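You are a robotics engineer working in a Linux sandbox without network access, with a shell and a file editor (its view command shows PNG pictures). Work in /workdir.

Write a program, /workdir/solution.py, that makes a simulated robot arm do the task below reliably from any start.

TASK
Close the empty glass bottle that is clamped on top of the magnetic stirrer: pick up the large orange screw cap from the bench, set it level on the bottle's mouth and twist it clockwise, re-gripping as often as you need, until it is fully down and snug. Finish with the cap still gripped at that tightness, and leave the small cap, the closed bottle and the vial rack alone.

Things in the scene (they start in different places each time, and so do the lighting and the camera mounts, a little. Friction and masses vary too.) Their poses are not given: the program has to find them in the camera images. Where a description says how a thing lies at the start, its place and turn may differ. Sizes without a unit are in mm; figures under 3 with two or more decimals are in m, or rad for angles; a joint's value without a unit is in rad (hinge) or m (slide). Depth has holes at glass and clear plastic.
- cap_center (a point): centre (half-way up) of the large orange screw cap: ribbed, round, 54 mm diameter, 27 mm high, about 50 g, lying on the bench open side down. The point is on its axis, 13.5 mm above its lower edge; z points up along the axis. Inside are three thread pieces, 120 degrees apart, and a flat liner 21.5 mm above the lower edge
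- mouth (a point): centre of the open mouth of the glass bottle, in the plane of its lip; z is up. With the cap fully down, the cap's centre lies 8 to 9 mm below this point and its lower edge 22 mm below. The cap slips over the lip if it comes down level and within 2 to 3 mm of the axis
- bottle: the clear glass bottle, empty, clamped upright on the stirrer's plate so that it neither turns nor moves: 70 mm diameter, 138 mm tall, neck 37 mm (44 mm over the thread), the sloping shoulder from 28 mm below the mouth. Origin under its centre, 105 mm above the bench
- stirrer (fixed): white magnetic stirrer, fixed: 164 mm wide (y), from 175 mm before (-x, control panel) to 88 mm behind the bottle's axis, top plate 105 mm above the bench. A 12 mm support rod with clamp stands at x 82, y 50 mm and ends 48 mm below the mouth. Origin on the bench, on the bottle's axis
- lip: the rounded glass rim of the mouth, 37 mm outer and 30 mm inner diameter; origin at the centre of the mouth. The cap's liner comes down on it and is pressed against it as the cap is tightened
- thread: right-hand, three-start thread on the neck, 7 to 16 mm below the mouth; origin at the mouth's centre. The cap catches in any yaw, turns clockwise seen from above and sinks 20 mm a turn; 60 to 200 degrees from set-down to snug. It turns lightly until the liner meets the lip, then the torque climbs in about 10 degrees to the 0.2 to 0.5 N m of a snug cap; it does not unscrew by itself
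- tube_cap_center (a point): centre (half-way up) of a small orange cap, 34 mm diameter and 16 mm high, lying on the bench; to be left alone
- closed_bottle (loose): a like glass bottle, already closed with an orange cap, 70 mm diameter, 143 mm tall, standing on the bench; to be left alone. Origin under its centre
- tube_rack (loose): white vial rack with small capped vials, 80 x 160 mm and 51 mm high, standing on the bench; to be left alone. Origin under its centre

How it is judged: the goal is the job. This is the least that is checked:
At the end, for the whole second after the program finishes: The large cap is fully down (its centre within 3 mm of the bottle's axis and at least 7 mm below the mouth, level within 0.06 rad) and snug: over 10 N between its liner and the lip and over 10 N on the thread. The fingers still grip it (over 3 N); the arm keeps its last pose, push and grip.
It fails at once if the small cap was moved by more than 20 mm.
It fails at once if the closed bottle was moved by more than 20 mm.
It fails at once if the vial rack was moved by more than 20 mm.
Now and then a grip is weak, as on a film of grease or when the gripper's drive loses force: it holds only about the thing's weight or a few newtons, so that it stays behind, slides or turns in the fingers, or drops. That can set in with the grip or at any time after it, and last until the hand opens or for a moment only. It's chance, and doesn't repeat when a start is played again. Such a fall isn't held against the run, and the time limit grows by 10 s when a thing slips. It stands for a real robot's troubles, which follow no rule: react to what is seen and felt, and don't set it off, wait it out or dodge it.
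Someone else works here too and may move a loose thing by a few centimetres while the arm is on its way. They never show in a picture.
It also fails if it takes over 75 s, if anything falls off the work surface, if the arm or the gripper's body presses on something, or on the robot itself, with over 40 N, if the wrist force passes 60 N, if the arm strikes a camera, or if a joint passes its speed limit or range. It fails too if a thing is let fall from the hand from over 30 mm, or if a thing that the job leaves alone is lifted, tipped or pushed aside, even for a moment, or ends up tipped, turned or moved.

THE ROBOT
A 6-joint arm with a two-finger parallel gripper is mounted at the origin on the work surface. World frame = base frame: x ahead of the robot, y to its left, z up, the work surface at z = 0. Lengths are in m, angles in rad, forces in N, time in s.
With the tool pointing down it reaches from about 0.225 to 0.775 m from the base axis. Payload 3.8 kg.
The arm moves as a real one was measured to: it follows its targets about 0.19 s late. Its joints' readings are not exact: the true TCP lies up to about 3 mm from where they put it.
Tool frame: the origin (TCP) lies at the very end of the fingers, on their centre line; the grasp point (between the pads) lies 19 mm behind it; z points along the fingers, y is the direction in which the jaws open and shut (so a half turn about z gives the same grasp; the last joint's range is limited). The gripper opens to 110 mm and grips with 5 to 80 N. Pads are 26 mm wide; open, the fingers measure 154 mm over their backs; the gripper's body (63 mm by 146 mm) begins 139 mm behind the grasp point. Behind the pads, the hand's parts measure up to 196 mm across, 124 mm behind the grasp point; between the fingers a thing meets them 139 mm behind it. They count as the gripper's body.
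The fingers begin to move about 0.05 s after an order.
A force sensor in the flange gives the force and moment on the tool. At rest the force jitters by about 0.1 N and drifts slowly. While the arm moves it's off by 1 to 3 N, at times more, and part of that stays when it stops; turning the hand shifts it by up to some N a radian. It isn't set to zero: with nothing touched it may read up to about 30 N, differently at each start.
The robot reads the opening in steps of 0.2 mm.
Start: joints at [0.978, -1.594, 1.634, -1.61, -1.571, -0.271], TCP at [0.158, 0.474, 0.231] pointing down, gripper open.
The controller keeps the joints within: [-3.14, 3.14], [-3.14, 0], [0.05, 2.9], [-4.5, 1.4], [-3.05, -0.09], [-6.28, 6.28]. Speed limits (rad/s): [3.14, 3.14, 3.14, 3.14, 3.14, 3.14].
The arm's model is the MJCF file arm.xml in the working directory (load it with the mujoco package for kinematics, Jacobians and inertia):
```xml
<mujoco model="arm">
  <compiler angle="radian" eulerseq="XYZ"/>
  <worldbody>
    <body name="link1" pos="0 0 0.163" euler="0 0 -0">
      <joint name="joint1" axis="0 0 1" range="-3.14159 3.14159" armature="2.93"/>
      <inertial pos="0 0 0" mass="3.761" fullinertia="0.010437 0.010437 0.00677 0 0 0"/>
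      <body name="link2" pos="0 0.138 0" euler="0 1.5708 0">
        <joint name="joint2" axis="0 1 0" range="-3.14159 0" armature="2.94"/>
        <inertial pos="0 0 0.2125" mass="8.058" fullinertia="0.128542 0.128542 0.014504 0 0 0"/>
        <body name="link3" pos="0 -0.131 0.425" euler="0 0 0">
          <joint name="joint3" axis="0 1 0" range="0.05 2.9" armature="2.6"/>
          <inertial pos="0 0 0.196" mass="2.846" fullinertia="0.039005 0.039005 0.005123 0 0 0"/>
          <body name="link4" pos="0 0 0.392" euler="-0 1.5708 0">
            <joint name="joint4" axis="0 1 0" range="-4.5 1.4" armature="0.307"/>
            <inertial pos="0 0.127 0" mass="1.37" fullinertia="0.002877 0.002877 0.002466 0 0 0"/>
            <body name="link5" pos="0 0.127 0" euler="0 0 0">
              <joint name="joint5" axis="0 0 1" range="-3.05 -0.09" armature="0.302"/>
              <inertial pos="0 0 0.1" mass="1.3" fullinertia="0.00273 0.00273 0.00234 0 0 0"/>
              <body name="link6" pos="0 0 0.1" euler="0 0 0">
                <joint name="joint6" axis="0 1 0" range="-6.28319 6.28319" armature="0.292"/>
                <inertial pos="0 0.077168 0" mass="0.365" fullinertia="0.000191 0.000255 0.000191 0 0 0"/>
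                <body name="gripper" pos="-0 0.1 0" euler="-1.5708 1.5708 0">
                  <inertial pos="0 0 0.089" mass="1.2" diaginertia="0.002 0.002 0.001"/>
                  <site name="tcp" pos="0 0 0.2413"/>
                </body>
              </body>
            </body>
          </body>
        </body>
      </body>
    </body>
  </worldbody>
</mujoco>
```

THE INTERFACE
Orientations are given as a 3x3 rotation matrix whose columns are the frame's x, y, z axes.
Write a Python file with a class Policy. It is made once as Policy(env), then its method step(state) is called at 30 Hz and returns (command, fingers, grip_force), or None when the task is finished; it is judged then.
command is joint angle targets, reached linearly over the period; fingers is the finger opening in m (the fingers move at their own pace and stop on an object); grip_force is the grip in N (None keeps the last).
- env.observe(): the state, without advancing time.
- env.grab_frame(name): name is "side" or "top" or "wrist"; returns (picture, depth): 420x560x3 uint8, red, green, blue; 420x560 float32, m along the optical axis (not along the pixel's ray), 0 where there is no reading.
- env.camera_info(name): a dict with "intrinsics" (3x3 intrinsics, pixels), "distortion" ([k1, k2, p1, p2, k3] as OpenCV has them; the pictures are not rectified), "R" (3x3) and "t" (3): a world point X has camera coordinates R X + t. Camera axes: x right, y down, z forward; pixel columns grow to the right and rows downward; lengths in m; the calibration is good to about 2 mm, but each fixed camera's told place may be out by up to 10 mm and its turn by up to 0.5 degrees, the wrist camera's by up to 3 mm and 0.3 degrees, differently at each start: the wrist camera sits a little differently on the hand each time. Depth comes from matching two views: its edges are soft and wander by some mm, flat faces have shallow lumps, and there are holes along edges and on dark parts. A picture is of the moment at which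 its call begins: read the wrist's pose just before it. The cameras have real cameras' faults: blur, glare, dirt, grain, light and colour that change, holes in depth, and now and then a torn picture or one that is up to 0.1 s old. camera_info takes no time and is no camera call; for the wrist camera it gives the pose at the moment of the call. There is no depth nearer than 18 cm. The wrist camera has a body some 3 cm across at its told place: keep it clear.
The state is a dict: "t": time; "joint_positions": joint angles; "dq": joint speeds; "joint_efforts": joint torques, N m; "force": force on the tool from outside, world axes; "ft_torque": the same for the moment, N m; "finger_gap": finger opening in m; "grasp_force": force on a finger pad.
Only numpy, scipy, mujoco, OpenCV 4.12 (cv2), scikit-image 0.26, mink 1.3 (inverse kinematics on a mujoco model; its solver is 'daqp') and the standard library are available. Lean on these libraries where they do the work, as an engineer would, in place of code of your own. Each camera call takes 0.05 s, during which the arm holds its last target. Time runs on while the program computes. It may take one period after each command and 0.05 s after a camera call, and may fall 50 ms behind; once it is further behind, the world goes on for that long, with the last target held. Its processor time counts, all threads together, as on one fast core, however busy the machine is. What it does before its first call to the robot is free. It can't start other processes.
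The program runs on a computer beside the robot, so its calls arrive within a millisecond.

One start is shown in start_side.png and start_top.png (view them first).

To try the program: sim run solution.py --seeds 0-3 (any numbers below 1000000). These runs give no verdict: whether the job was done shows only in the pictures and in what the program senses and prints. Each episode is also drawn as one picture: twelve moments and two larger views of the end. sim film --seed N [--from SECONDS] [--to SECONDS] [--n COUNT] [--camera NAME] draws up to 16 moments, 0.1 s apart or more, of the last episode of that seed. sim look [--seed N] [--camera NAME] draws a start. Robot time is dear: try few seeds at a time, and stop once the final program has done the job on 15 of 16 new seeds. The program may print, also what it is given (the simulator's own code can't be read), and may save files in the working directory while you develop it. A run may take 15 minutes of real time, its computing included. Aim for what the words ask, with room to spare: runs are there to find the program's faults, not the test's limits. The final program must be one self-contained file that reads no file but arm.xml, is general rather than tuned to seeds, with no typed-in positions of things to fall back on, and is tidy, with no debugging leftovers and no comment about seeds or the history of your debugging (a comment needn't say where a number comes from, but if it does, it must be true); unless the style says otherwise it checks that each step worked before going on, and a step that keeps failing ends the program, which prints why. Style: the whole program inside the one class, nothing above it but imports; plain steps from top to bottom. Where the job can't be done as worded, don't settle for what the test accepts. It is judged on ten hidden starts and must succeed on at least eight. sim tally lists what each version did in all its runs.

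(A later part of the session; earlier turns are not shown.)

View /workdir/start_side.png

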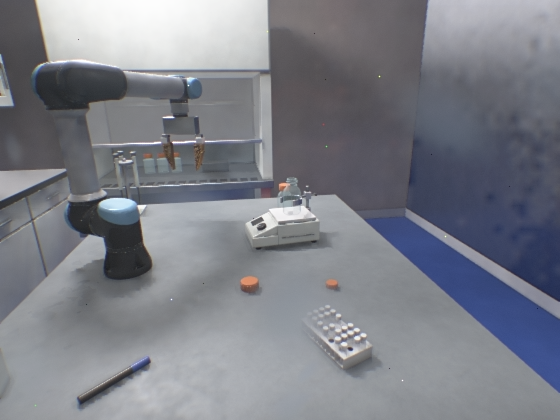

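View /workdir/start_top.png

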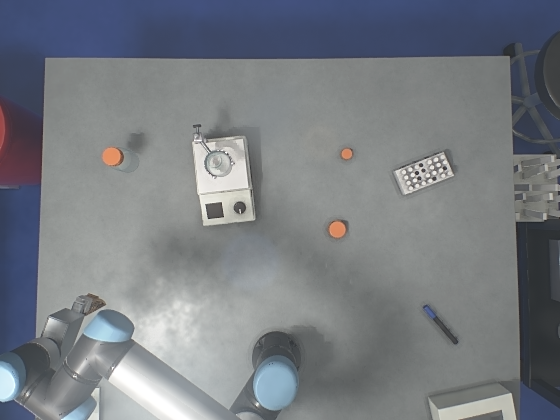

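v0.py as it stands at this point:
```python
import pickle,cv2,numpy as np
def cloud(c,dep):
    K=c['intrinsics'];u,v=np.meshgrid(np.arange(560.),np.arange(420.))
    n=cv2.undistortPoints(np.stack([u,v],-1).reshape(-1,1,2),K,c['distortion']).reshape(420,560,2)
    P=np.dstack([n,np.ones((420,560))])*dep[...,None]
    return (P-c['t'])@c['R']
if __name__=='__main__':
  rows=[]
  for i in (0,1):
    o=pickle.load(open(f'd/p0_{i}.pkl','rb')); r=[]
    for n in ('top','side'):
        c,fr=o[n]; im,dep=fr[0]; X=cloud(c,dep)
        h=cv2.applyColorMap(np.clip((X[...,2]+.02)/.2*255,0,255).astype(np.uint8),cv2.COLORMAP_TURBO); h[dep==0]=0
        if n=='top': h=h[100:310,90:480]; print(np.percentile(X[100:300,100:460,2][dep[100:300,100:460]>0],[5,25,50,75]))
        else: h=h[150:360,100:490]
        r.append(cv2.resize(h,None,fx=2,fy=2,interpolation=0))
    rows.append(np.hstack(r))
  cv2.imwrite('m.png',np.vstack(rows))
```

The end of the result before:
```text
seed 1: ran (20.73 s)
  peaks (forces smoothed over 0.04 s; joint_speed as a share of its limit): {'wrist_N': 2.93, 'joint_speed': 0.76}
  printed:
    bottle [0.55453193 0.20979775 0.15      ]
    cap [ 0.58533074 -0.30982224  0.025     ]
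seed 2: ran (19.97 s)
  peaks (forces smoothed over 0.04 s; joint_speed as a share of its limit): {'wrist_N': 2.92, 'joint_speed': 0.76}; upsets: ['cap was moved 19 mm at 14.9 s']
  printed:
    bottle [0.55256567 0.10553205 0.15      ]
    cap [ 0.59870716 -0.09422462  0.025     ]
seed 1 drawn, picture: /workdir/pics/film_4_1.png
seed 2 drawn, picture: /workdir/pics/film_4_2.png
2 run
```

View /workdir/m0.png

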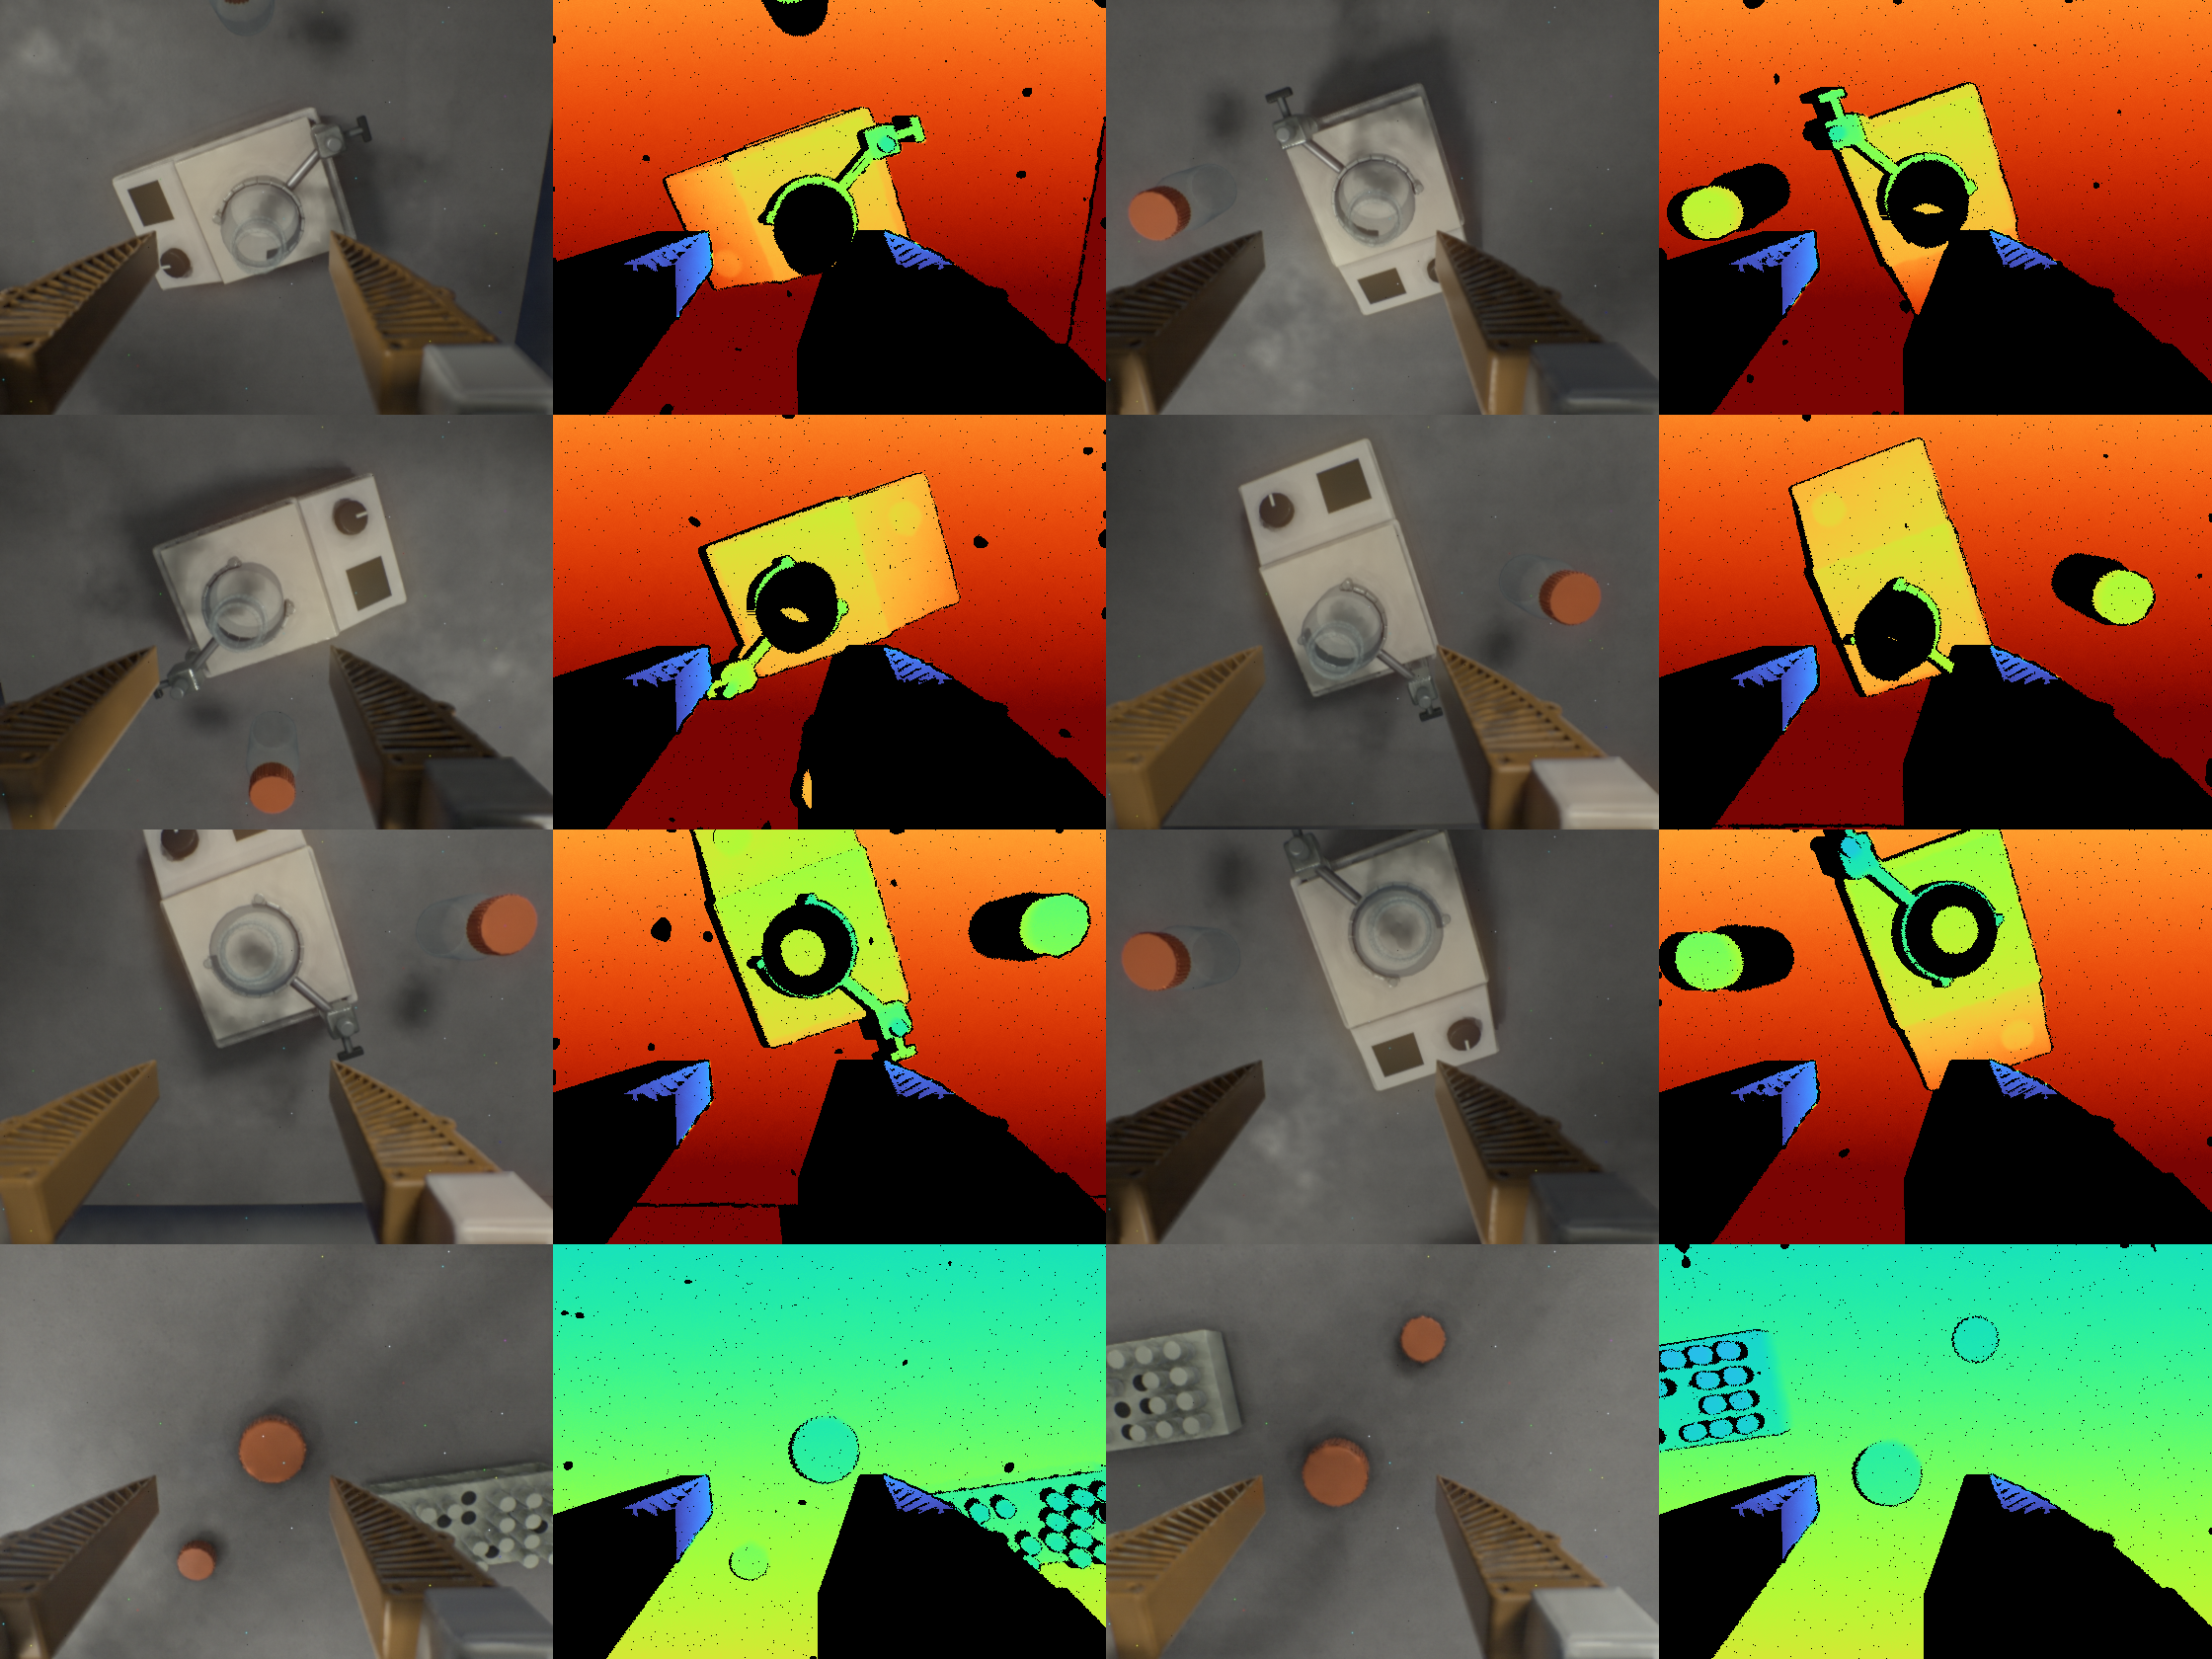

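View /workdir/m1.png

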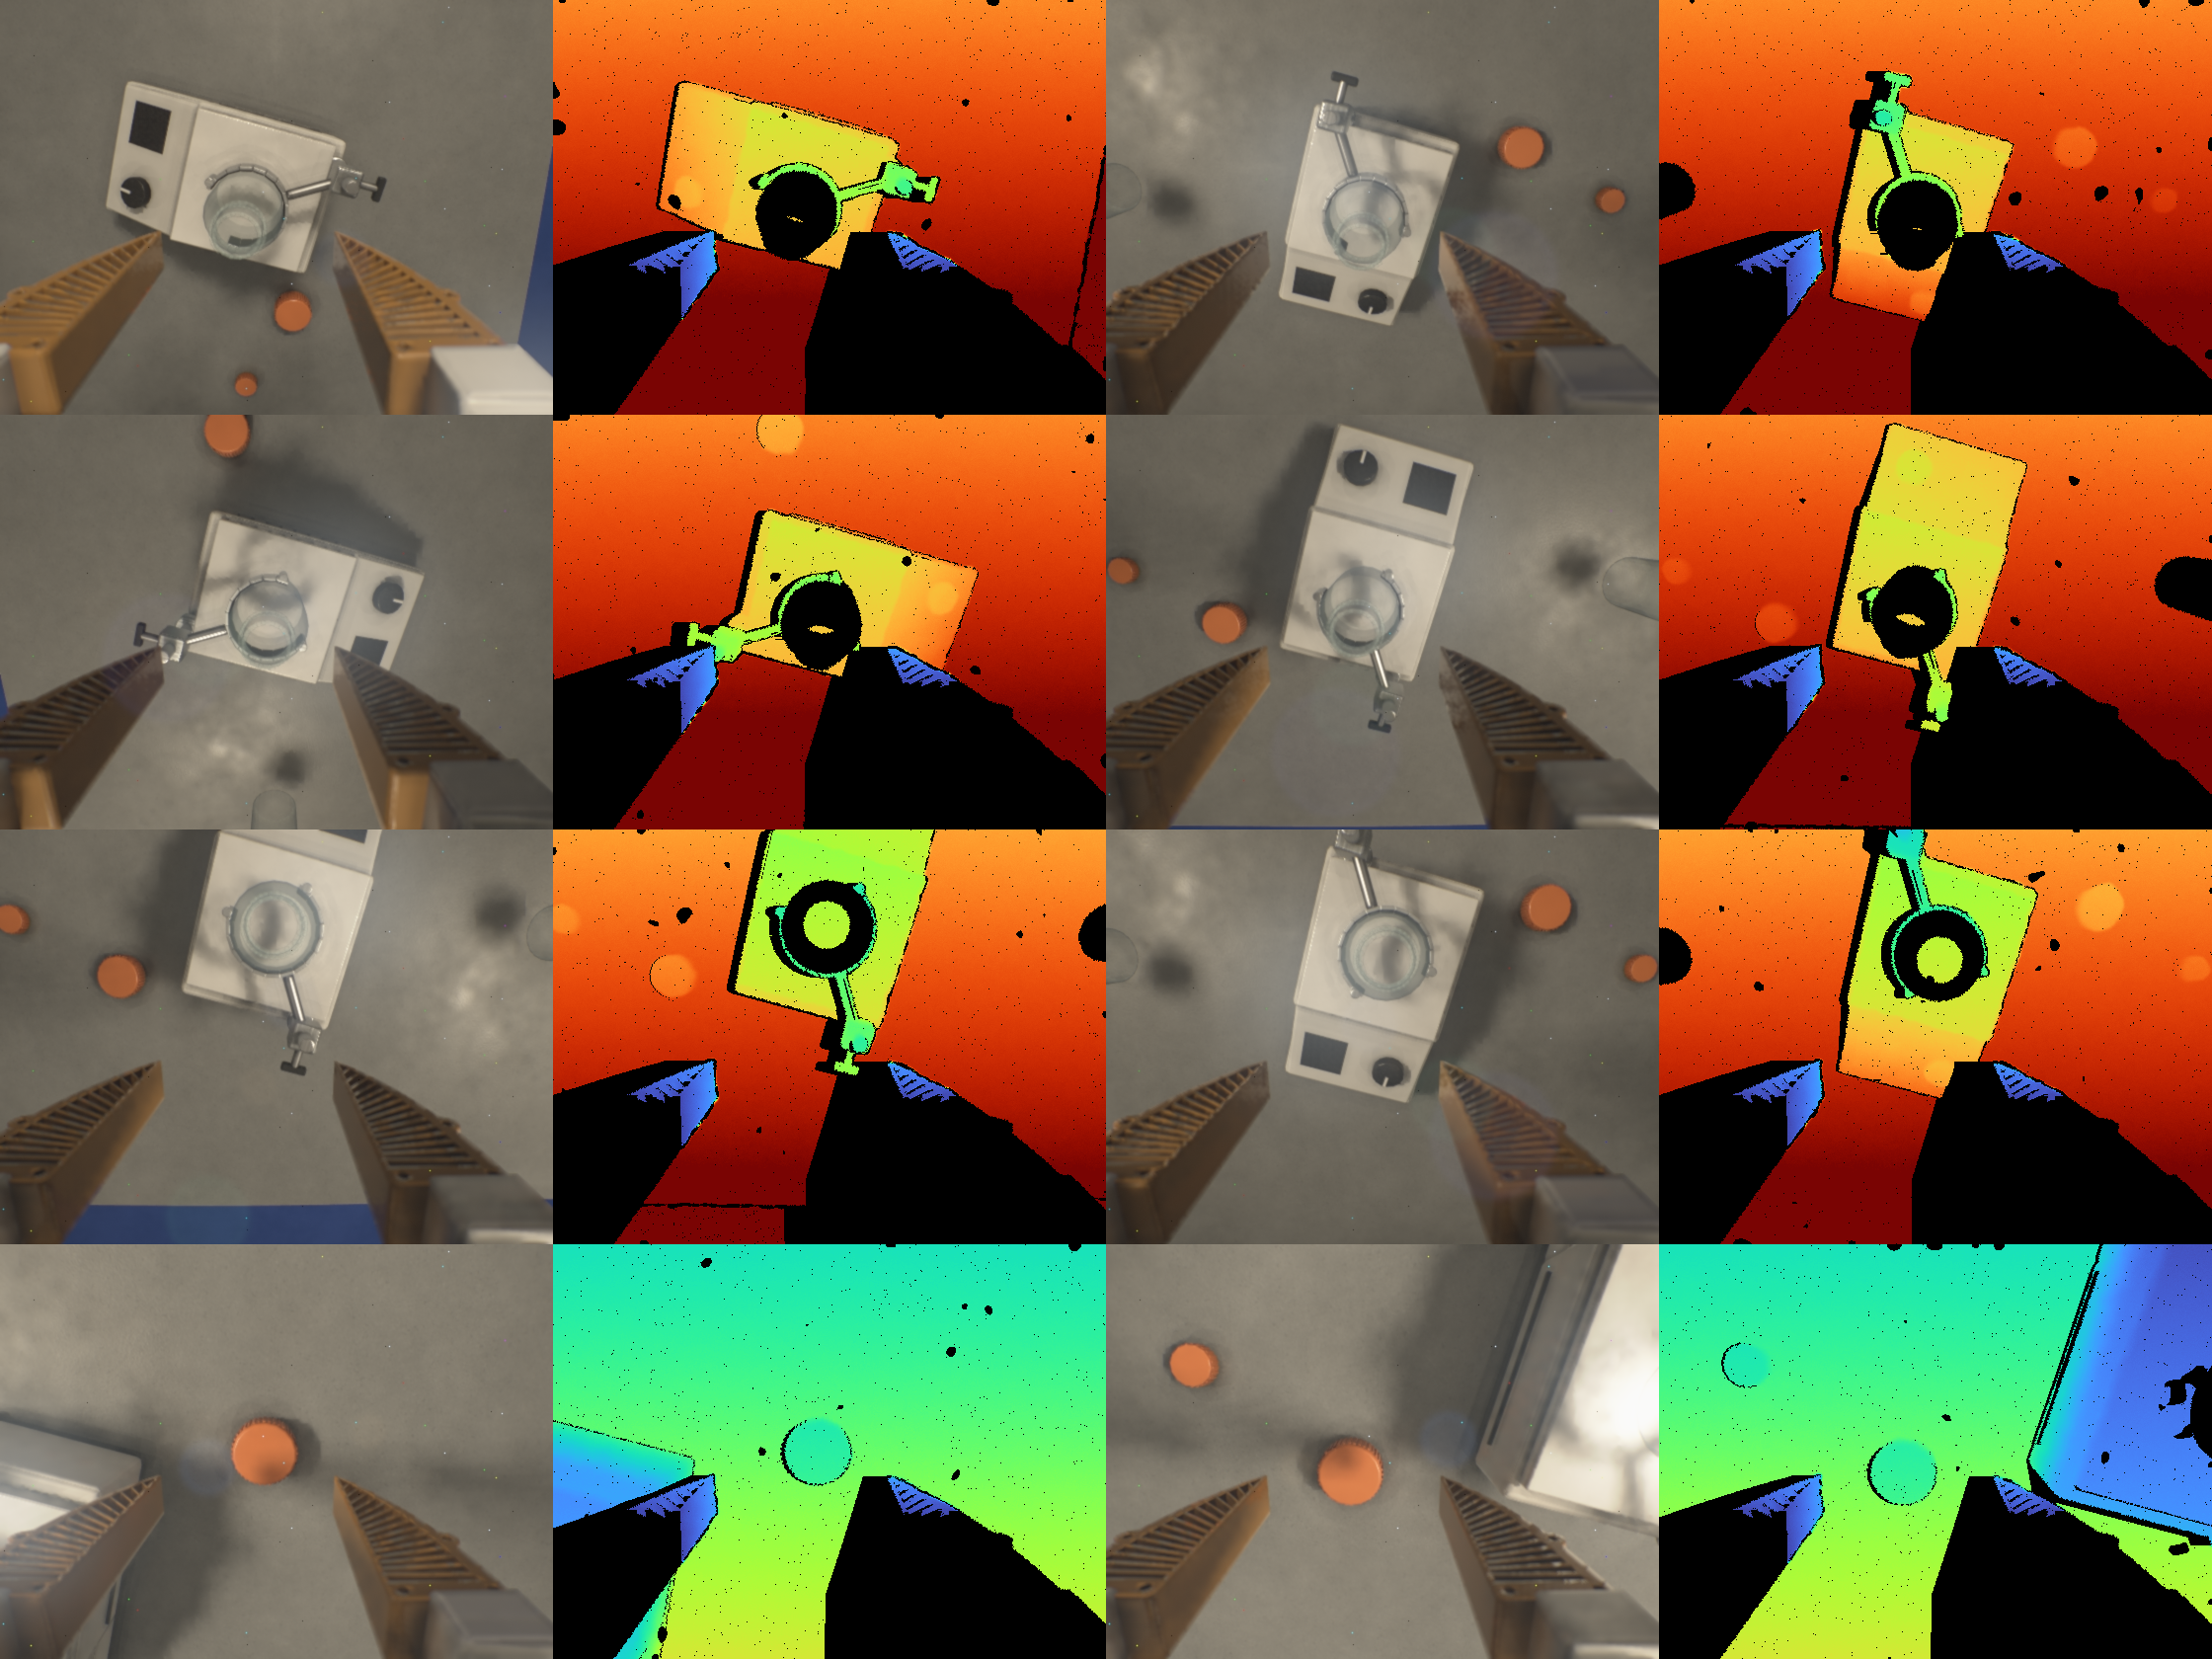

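```bash
cd /workdir; cat > v2.py <<'E'
import pickle,cv2,numpy as np,sys
from scipy import ndimage as ndi
from scipy.optimize import least_squares
np.set_printoptions(precision=2,suppress=True,linewidth=150)
def rect(c,img,ctr,z,half=.04,res=.0002,it=1):
    g=np.arange(-half,half,res); X,Y=np.meshgrid(ctr[0]+g,ctr[1]+g); P=np.stack([X,Y,0*X+z],-1).reshape(-1,3)
    uv=cv2.projectPoints(P,cv2.Rodrigues(c['R'])[0],c['t'],c['intrinsics'],c['distortion'])[0].reshape(len(g),len(g),2).astype(np.float32)
    return cv2.remap(img,uv,None,it),g
rows=[]
for i,B in enumerate([(.5545,.2098),(.5526,.1055)]):
    fr,log=pickle.load(open(f'd/p1_{i}.pkl','rb')); T=[]
    for tag,n,st,c,im,dep in fr:
        if tag!='b_over': continue
        a,g=rect(c,im,B,.243); v,_=rect(c,(dep>0).astype(np.float32),B,.243)
        L,k=ndi.label(v>.5); m=ndi.binary_fill_holes(L==L[200,200]); e=m&~ndi.binary_erosion(m); y,x=np.nonzero(e); P=np.c_[g[x],g[y]]*1e3
        r=least_squares(lambda p:np.linalg.norm(P-p[:2],axis=1)-p[2],[0,0,15],loss='cauchy',f_scale=.4); print(i,r.x,np.std(r.fun))
        a=cv2.normalize(a,None,0,255,cv2.NORM_MINMAX)[...,::-1].copy(); a[e]=(0,0,255); T.append(a)
    rows.append(np.hstack(T))
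cv2.imwrite('m.png',np.vstack(rows))
t=np.array([l[0]['t'] for l in log]);F=np.array([np.r_[l[0]['force'],l[0]['ft_torque']*100] for l in log]);q=np.array([l[0]['joint_positions'] for l in log]);qc=np.array([l[1] for l in log])
for k in range(0,len(t),8): print(round(t[k],2),F[k],(qc[k]-q[k])*1e3,round(q[k,5],2))
E
python v2.py
```

View /workdir/m.png

```text
0 [  6.2  -12.66  29.77] 10.838995861440969
0 [  6.36 -12.64  29.74] 10.349816053274873
0 [  6.27 -11.64  14.29] 0.3157994854450723
0 [  6.3  -11.64  14.23] 0.27465123360312343
1 [-9.46 -2.06 14.25] 0.2617961620764962
1 [-9.44 -2.11 14.21] 0.2862916522312734
1 [-12.3   -2.21  14.28] 0.7076162438272139
1 [-12.22  -2.22  14.29] 0.3057206124122514
0.0 [ -0.29  -2.65 -10.65  -4.82 -14.94   3.93] [-0.02 -0.07 -0.47  0.48  0.02 -0.02] -0.27
0.47 [  0.31  -2.76 -13.14  -5.05 -14.23   3.7 ] [   0.01    3.87 -120.46  115.2     0.01    0.  ] -0.27
0.73 [ -0.29  -3.19  -9.36  -4.39 -16.51   4.64] [  0.01   4.75 -49.67  45.87  -0.04   0.02] -0.27
1.0 [ -0.58  -2.5  -10.31  -4.95 -14.56   4.06] [ 0.03  0.44 -3.77  3.68  0.   -0.01] -0.27
1.27 [ -0.38  -2.79 -10.59  -4.48 -14.62   3.41] [-1.75 -0.83  0.75  0.16  0.04 -2.3 ] -0.27
1.53 [ -0.89  -2.01 -11.46   5.51  -3.19   4.24] [-57.23 -26.27  30.06  -3.83  -0.13 -73.14] -0.29
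1.8 [ -1.66  -1.69 -10.61  11.87   2.06   3.7 ] [-170.48  -50.44   59.37   -8.85   -0.25 -215.56] -0.41
2.07 [ -0.33  -2.46 -11.34   6.85  -5.71   3.84] [-247.36   -5.42   24.62  -18.99   -0.12 -314.01] -0.71
2.33 [  0.21  -2.04 -11.1   -3.68 -20.05   4.05] [-209.02   73.2   -48.39  -24.58   -0.06 -276.55] -1.09
2.6 [  0.87  -3.2  -10.37 -13.75 -30.61   4.05] [-113.13   86.54  -76.37  -10.23    0.11 -159.76] -1.4
2.87 [  0.11  -3.   -10.69 -17.22 -34.5    3.76] [-34.2   35.55 -35.05  -0.85   0.12 -51.15] -1.57
3.13 [  0.02  -2.39 -10.61  -4.38 -21.84   3.76] [-3.21  3.57 -3.73 -0.    0.02 -5.29] -1.62
3.4 [ -0.18  -2.39 -10.66  -0.24 -16.82   3.71] [-0.21  0.23 -0.23 -0.03  0.03 -0.39] -1.62
3.77 [ -0.37  -2.24 -10.4    0.11 -16.55   3.66] [ 0.05 -0.02 -0.02  0.02  0.04 53.66] -1.62
4.03 [  0.38  -2.65 -11.09  -2.22 -17.14   4.53] [ -0.08  -0.06   0.01  -0.    -0.02 333.36] -1.49
4.3 [ -0.08  -3.11 -10.83  -8.79 -12.91   4.88] [  0.05  -0.04  -0.01  -0.     0.   498.1 ] -1.02
4.57 [ -0.95  -3.13 -10.85 -13.87  -5.92   1.65] [ -0.04   0.02  -0.02  -0.01   0.01 326.89] -0.43
4.83 [ -1.44  -3.25 -10.5  -12.89  -1.56   1.34] [ 0.02 -0.01  0.04 -0.01  0.04 59.4 ] -0.11
5.1 [ -1.79  -3.59 -10.91 -13.6   -0.62   2.53] [-0.05 -0.04 -0.01  0.    0.04  4.51] -0.06
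5.47 [ -2.01  -3.41 -10.45 -13.34  -0.01   2.4 ] [ 0.09 -0.03 -0.02 -0.01 -0.01  8.08] -0.05
5.73 [ -1.92  -3.8  -10.47 -12.6    0.61   3.45] [  0.07  -0.03  -0.06  -0.02   0.02 218.03] -0.0
6.0 [ -2.66  -3.45 -10.94 -11.27   5.63   2.47] [ -0.02   0.03  -0.02   0.02  -0.03 473.13] 0.34
6.27 [ -3.14  -3.83 -10.67  -5.25  12.45  -2.12] [  0.02  -0.02   0.03  -0.03  -0.03 425.88] 0.93
6.53 [ -2.29  -2.23 -10.58   1.49  12.01  -3.84] [ -0.03   0.02   0.03  -0.02  -0.01 136.5 ] 1.38
6.8 [ -2.88  -1.67 -11.02   3.7   13.09  -3.31] [-0.02  0.04  0.01  0.03 -0.01 12.12] 1.51
7.07 [ -3.18  -1.91 -10.63   4.31  13.46  -2.71] [-0.01  0.02  0.04  0.02  0.    0.84] 1.52
7.43 [ -3.35  -1.85 -10.48   3.9   12.85  -2.52] [ -0.01   0.04  -0.01   0.01  -0.01 109.44] 1.53
7.7 [ -3.16  -0.9  -11.08   6.98  12.71  -2.  ] [  0.03  -0.02  -0.01  -0.02   0.01 401.  ] 1.74
7.97 [ -2.72  -1.11 -10.45  14.06   7.84  -4.62] [ -0.02   0.02   0.    -0.05   0.01 485.74] 2.27
8.23 [ -2.31  -0.25 -10.36  16.06  -0.44  -4.55] [  0.    -0.03  -0.02  -0.04   0.02 249.18] 2.82
8.5 [ -1.32  -0.6  -10.95  17.53  -3.13  -2.71] [-0.01  0.03 -0.01  0.02 -0.   32.01] 3.06
8.77 [ -1.83  -0.65 -11.07  17.33  -4.26  -2.5 ] [ 0.02  0.   -0.02  0.04  0.07  2.41] 3.09
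9.13 [ -2.25  -0.62 -10.99  19.12   7.61  -1.8 ] [ -5.71  40.2  -38.86  -1.27   0.04  -5.49] 3.09
9.4 [ -1.76   0.01 -10.05  18.2   -0.2   -1.92] [ -13.02  111.19 -120.59    9.97   -0.04  -12.76] 3.08
9.67 [ -0.65  -0.25 -10.76  13.45 -17.48  -2.78] [ -1.28  12.47 -14.78   1.62   0.04  -1.53] 3.07
9.93 [ -1.63  -0.64 -11.02  17.29  -5.02  -2.35] [-0.06  0.79 -1.01  0.11  0.01 -0.15] 3.07
10.3 [ -1.48  -0.63 -10.97  17.47  -4.99  -3.14] [  0.33  -3.19   4.39  -1.14   0.02 -23.12] 3.06
10.57 [ -1.25  -0.56 -11.15  15.91  -6.04  -2.99] [   2.09  -19.88   26.29   -6.66   -0.05 -143.75] 3.01
10.83 [ -1.81  -1.3  -10.45  15.83  -3.66  -2.78] [   4.71  -42.03   54.45  -12.41   -0.02 -311.88] 2.79
11.1 [ -3.22  -0.58 -10.66  13.25   3.39  -4.36] [   7.36  -59.16   72.71  -13.66   -0.01 -451.42] 2.37
11.37 [ -3.11  -2.38 -10.97   6.59  11.09  -4.22] [   9.39  -65.34   75.18   -9.85   -0.01 -512.25] 1.79
11.63 [ -3.43  -2.13 -11.42  -1.29  14.66  -1.55] [   9.86  -59.54   63.66   -4.13    0.   -475.42] 1.17
11.9 [-3.11 -3.45 -9.94 -8.17 12.03  0.05] [   8.05  -43.56   43.71   -0.1     0.   -352.55] 0.61
12.17 [ -1.95  -2.74 -11.66 -10.64   8.38   1.66] [   4.54  -22.67   21.81    0.91   -0.04 -185.39] 0.22
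12.43 [ -2.29  -3.92 -10.51 -11.72   4.12   2.49] [  1.13  -5.44   5.3    0.31  -0.02 -45.69] 0.03
12.7 [ -1.77  -4.33 -10.28 -12.88   0.23   1.63] [ 0.07 -0.39  0.43  0.04  0.04 -3.87] -0.01
12.97 [ -1.81  -3.93 -10.39 -12.72  -0.13   2.38] [ 0.04 -0.07  0.07  0.03  0.01 -0.27] -0.02
13.33 [ -3.11  -2.   -11.01  13.53  16.56   1.94] [-77.09  35.13 -42.24   6.97  -0.2  -76.58] -0.03
13.6 [ -3.49  -3.18 -10.99   8.2   12.38   1.81] [-155.75  132.78 -164.3    31.74   -0.22 -154.69] -0.15
13.87 [ -0.89  -5.69 -11.48 -49.07 -21.92   2.67] [-56.88  72.54 -96.5   24.01   0.18 -57.67] -0.32
14.13 [ -1.36  -3.92 -10.42 -23.35  -5.78   2.25] [-4.66  6.27 -8.93  2.48  0.12 -5.23] -0.37
14.4 [ -1.84  -3.53 -10.83 -14.2   -0.47   1.99] [-0.3   0.43 -0.59  0.15  0.01 -0.36] -0.38
14.67 [ -1.54  -2.77  -7.25 -12.51   1.37   2.55] [   0.03   -2.84  158.63 -154.14    0.02   -0.02] -0.38
14.93 [ -2.46  -3.59 -11.53 -14.18  -3.24   2.07] [  -0.04   41.69  169.22 -210.     -0.01   -0.01] -0.38
15.2 [ -1.67  -2.91 -12.35 -12.74   0.32   2.49] [  0.04   5.97  20.05 -28.14   0.01   0.02] -0.38
15.47 [ -1.81  -3.58 -10.11 -11.84   0.55   2.2 ] [ 0.03  0.33  1.35 -1.97  0.    0.03] -0.38
15.83 [ -1.77  -3.55 -10.05 -12.26  -0.58   2.81] [ 0.02  0.01  0.05 -0.03 -0.04 15.33] -0.38
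16.1 [ -2.23  -3.27 -10.25 -12.76   0.16   2.56] [ -0.02   0.03  -0.01   0.01  -0.01 126.07] -0.34
16.37 [ -2.19  -3.81 -10.05 -11.62   2.82   2.19] [ -0.    -0.03   0.     0.     0.   295.35] -0.14
16.63 [ -3.43  -2.81 -10.32  -8.17   8.37   0.04] [  0.03   0.01   0.01  -0.01   0.02 444.55] 0.27
16.9 [-3.64 -2.97 -8.72 -1.66 11.61 -2.86] [ -0.02   0.01   0.01  -0.02   0.   519.14] 0.84
17.17 [ -4.33  -1.6  -10.31   8.59  10.98  -4.19] [  0.04   0.01   0.02  -0.01   0.03 495.18] 1.47
17.43 [ -2.72  -0.8  -10.92  14.35   6.62  -5.07] [  0.02   0.03  -0.02  -0.01  -0.04 379.92] 2.06
17.7 [ -1.81  -0.83 -11.01  17.01  -0.05  -3.6 ] [ -0.05   0.05  -0.06  -0.01   0.02 211.66] 2.48
17.97 [ -1.32  -0.59 -10.62  16.59  -2.88  -3.08] [ 0.01 -0.01  0.04 -0.01 -0.02 59.99] 2.7
18.23 [ -1.24  -0.4  -10.1   15.73  -3.36  -2.11] [ 0.02  0.02 -0.01  0.01  0.03  5.64] 2.76
18.5 [ -1.65   0.19 -10.34  15.85  -3.35  -3.02] [-0.05 -0.02 -0.01  0.03  0.03  0.38] 2.76
```

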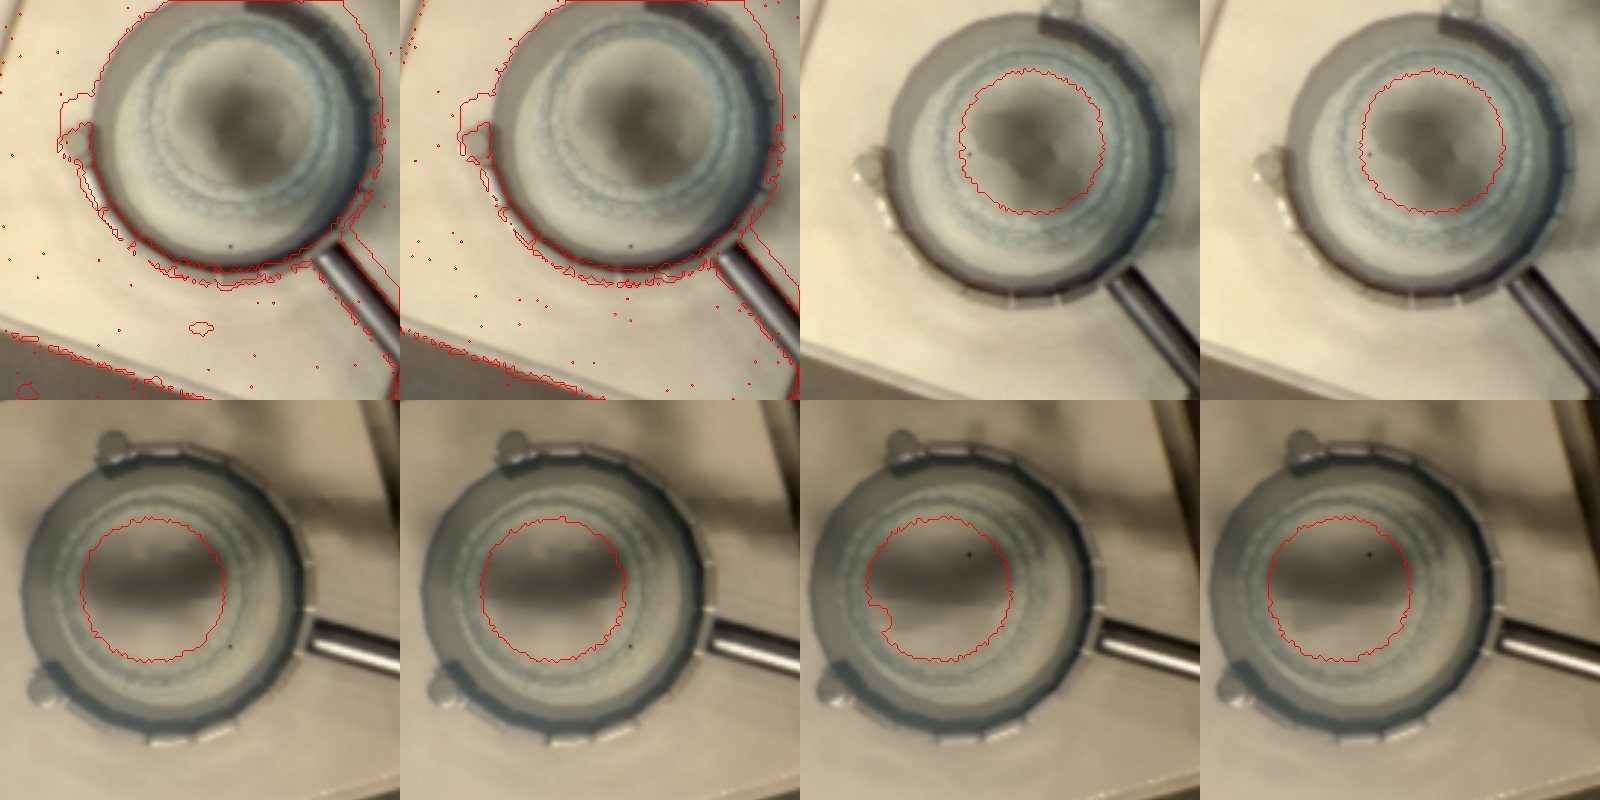

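```bash
cd /workdir; cat > v3.py <<'E'
import pickle,cv2,numpy as np,sys
from scipy.optimize import least_squares
from v0 import cloud
np.set_printoptions(precision=2,suppress=True,linewidth=150)
T=[]
for i,C in enumerate([(.585,-.31),(.5987,-.094)]):
    fr,log=pickle.load(open(f'd/p1_{i}.pkl','rb'))
    for tag,n,st,c,im,dep in fr:
        if tag!='cap': continue
        X=cloud(c,dep);o=-c['R'].T@c['t'];ray=cloud(c,dep*0+1)-o
        f=im.astype(np.float32); s=(f[...,0]-f[...,1])/(f[...,0]+f[...,1]+10)
        m=(s>.15).astype(np.uint8); k,L=cv2.connectedComponents(m)
        near=(np.linalg.norm(X[...,:2]-C,axis=-1)<.03)&(m>0)&(dep>0); b=L==np.bincount(L[near]).argmax()
        top=np.median(X[b&(dep>0)][:,2]); bench=np.median(X[(np.linalg.norm(X[...,:2]-C,axis=-1)<.08)&(dep>0)][:,2])
        ct=max(cv2.findContours(b.astype(np.uint8),0,1)[0],key=len)[:,0]; r=ray[ct[:,1],ct[:,0]]
        for zt in (top,.027):
          A=(o+r*(zt-o[2])/r[:,2:])[:,:2];B=(o+r*(zt-.027-o[2])/r[:,2:])[:,:2]
          def res(p):
            u=np.clip(((p[:2]-A)*(B-A)).sum(1)/((B-A)**2).sum(1),0,1)[:,None]; return (np.linalg.norm(A+u*(B-A)-p[:2],axis=1)-p[2])*1e3
          q=least_squares(res,[*C,.027],loss='cauchy',f_scale=.5); print(i,q.x*1e3,np.std(q.fun).round(2),'top',round(top*1e3,1),'bench',round(bench*1e3,1),np.median(s[b]).round(2))
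        u,v=ct.mean(0).astype(int); a=im[...,::-1].copy(); a[ct[:,1],ct[:,0]]=(0,255,0)
        T.append(np.vstack([cv2.resize(z[v-60:v+60,u-100:u+100],None,fx=2,fy=2,interpolation=0) for z in (a,cv2.applyColorMap(np.clip(s*600+50,0,255).astype(np.uint8),cv2.COLORMAP_TURBO))]))
cv2.imwrite('m.png',np.hstack(T[::2]))
E
python v3.py
```

View /workdir/m.png

```text
0 [ 594.61 -326.01   25.99] 1.0 top 24.7 bench -1.6 0.25
0 [ 595.22 -326.04   25.79] 1.0 top 24.7 bench -1.6 0.25
0 [ 594.67 -326.     26.06] 1.04 top 24.7 bench -1.6 0.25
0 [ 595.28 -326.02   25.85] 1.05 top 24.7 bench -1.6 0.25
0 [ 596.64 -329.01   25.81] 0.57 top 24.7 bench -1.7 0.25
0 [ 595.89 -328.7    25.59] 0.57 top 24.7 bench -1.7 0.25
0 [ 596.77 -328.91   25.78] 0.57 top 24.7 bench -1.7 0.25
0 [ 596.04 -328.6    25.56] 0.58 top 24.7 bench -1.7 0.25
1 [ 606.12 -103.64   25.6 ] 0.79 top 24.9 bench -1.4 0.26
1 [ 606.67 -103.71   25.4 ] 0.79 top 24.9 bench -1.4 0.26
1 [ 606.1  -103.7    25.64] 0.79 top 24.9 bench -1.4 0.26
1 [ 606.66 -103.77   25.45] 0.79 top 24.9 bench -1.4 0.26
1 [ 609.6  -100.84   25.29] 0.76 top 24.9 bench -1.4 0.25
1 [ 608.9  -100.64   25.09] 0.76 top 24.9 bench -1.4 0.25
1 [ 609.56 -100.78   25.33] 0.78 top 24.9 bench -1.4 0.25
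1 [ 608.87 -100.58   25.13] 0.78 top 24.9 bench -1.4 0.25
```

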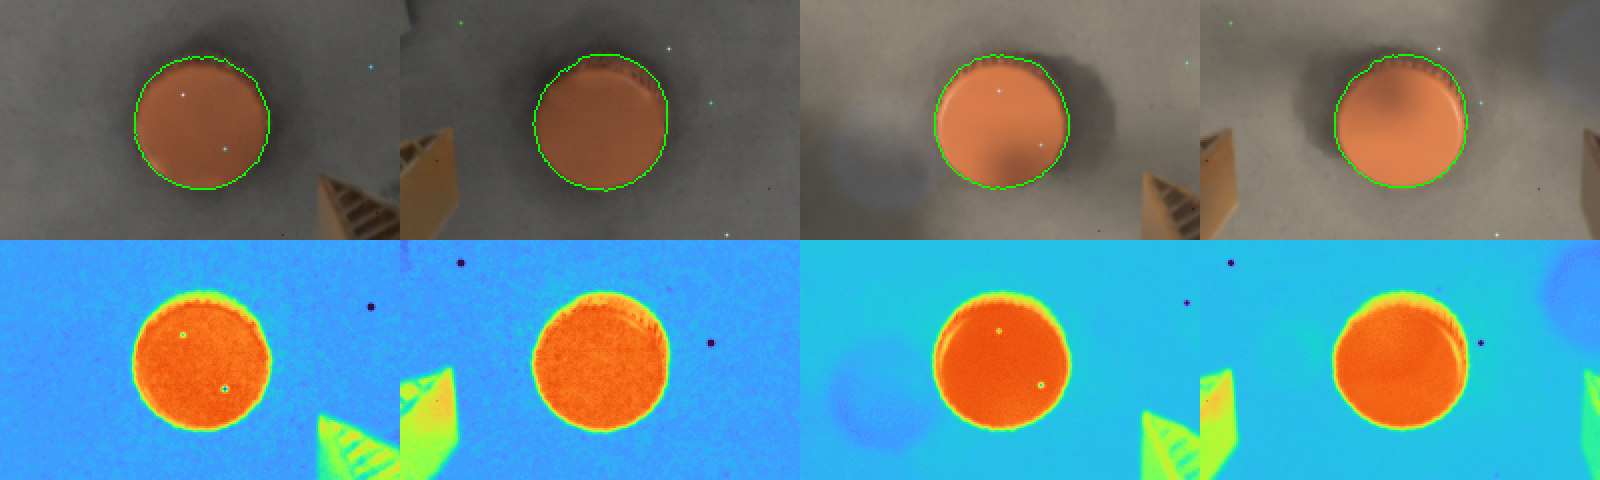

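```bash
cd /workdir; cat > v4.py <<'E'
import pickle,cv2,numpy as np,sys
from scipy.optimize import least_squares
from v0 import cloud
np.set_printoptions(precision=2,suppress=True,linewidth=150)
T=[]
for i,C in enumerate([(.595,-.327),(.607,-.102)]):
    fr,log=pickle.load(open(f'd/p1_{i}.pkl','rb'))
    for tag,n,st,c,im,dep in fr:
        if tag!='cap': continue
        X=cloud(c,dep);o=-c['R'].T@c['t'];ray=cloud(c,dep*0+1)-o
        d=np.linalg.norm(X[...,:2]-C,axis=-1)
        top=np.median(X[(d<.02)&(dep>0)][:,2])
        P=X[(d<.02)&(dep>0)]; print('tilt',np.linalg.lstsq(np.c_[P[:,:2],P[:,0]*0+1],P[:,2])[0][:2]*100,P[:,2].std()*1e3)
        b=(d<.04)&(dep>0)&(abs(X[...,2]-top)<.004)
        ct=max(cv2.findContours(b.astype(np.uint8),0,1)[0],key=len)[:,0]; r=ray[ct[:,1],ct[:,0]]
        A=(o+r*(top-o[2])/r[:,2:])[:,:2]
        q=least_squares(lambda p:(np.linalg.norm(A-p[:2],axis=1)-p[2])*1e3,[*C,.027],loss='cauchy',f_scale=.5); print(i,q.x*1e3,np.std(q.fun).round(2),'top',round(top*1e3,1))
        u,v=ct.mean(0).astype(int); a=im[...,::-1].copy(); a[ct[:,1],ct[:,0]]=(0,255,0)
        h=cv2.applyColorMap(np.clip((X[...,2]+.005)*7000,0,255).astype(np.uint8),cv2.COLORMAP_TURBO);h[dep==0]=0
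        T.append(np.vstack([cv2.resize(z[v-50:v+50,u-50:u+50],None,fx=4,fy=4,interpolation=0) for z in (a,h)]))
cv2.imwrite('m.png',np.hstack(T[::2]))
E
python v4.py
```

View /workdir/m.png

```text
tilt [-0.15 -0.18] 0.6990444004435441
0 [ 595.39 -325.85   25.39] 0.5 top 24.9
tilt [0.35 0.04] 0.6981142742196255
0 [ 595.59 -325.91   25.43] 0.44 top 24.9
tilt [ 1.35 -0.63] 0.705981290107296
0 [ 595.3  -329.04   25.36] 0.47 top 25.0
tilt [ 0.75 -0.51] 0.7066305651605814
0 [ 595.53 -329.22   25.26] 0.54 top 25.0
tilt [0.76 0.11] 0.7335709846999863
1 [ 606.99 -104.08   25.3 ] 0.52 top 25.2
tilt [ 0.39 -0.11] 0.7286062829750477
1 [ 607.18 -103.97   25.32] 0.5 top 25.1
tilt [ 0.53 -0.07] 0.7046707673374009
1 [ 607.77 -101.02   25.37] 0.51 top 25.2
tilt [-0.2  -0.16] 0.6977143342121872
1 [ 607.81 -100.95   25.34] 0.5 top 25.1
```

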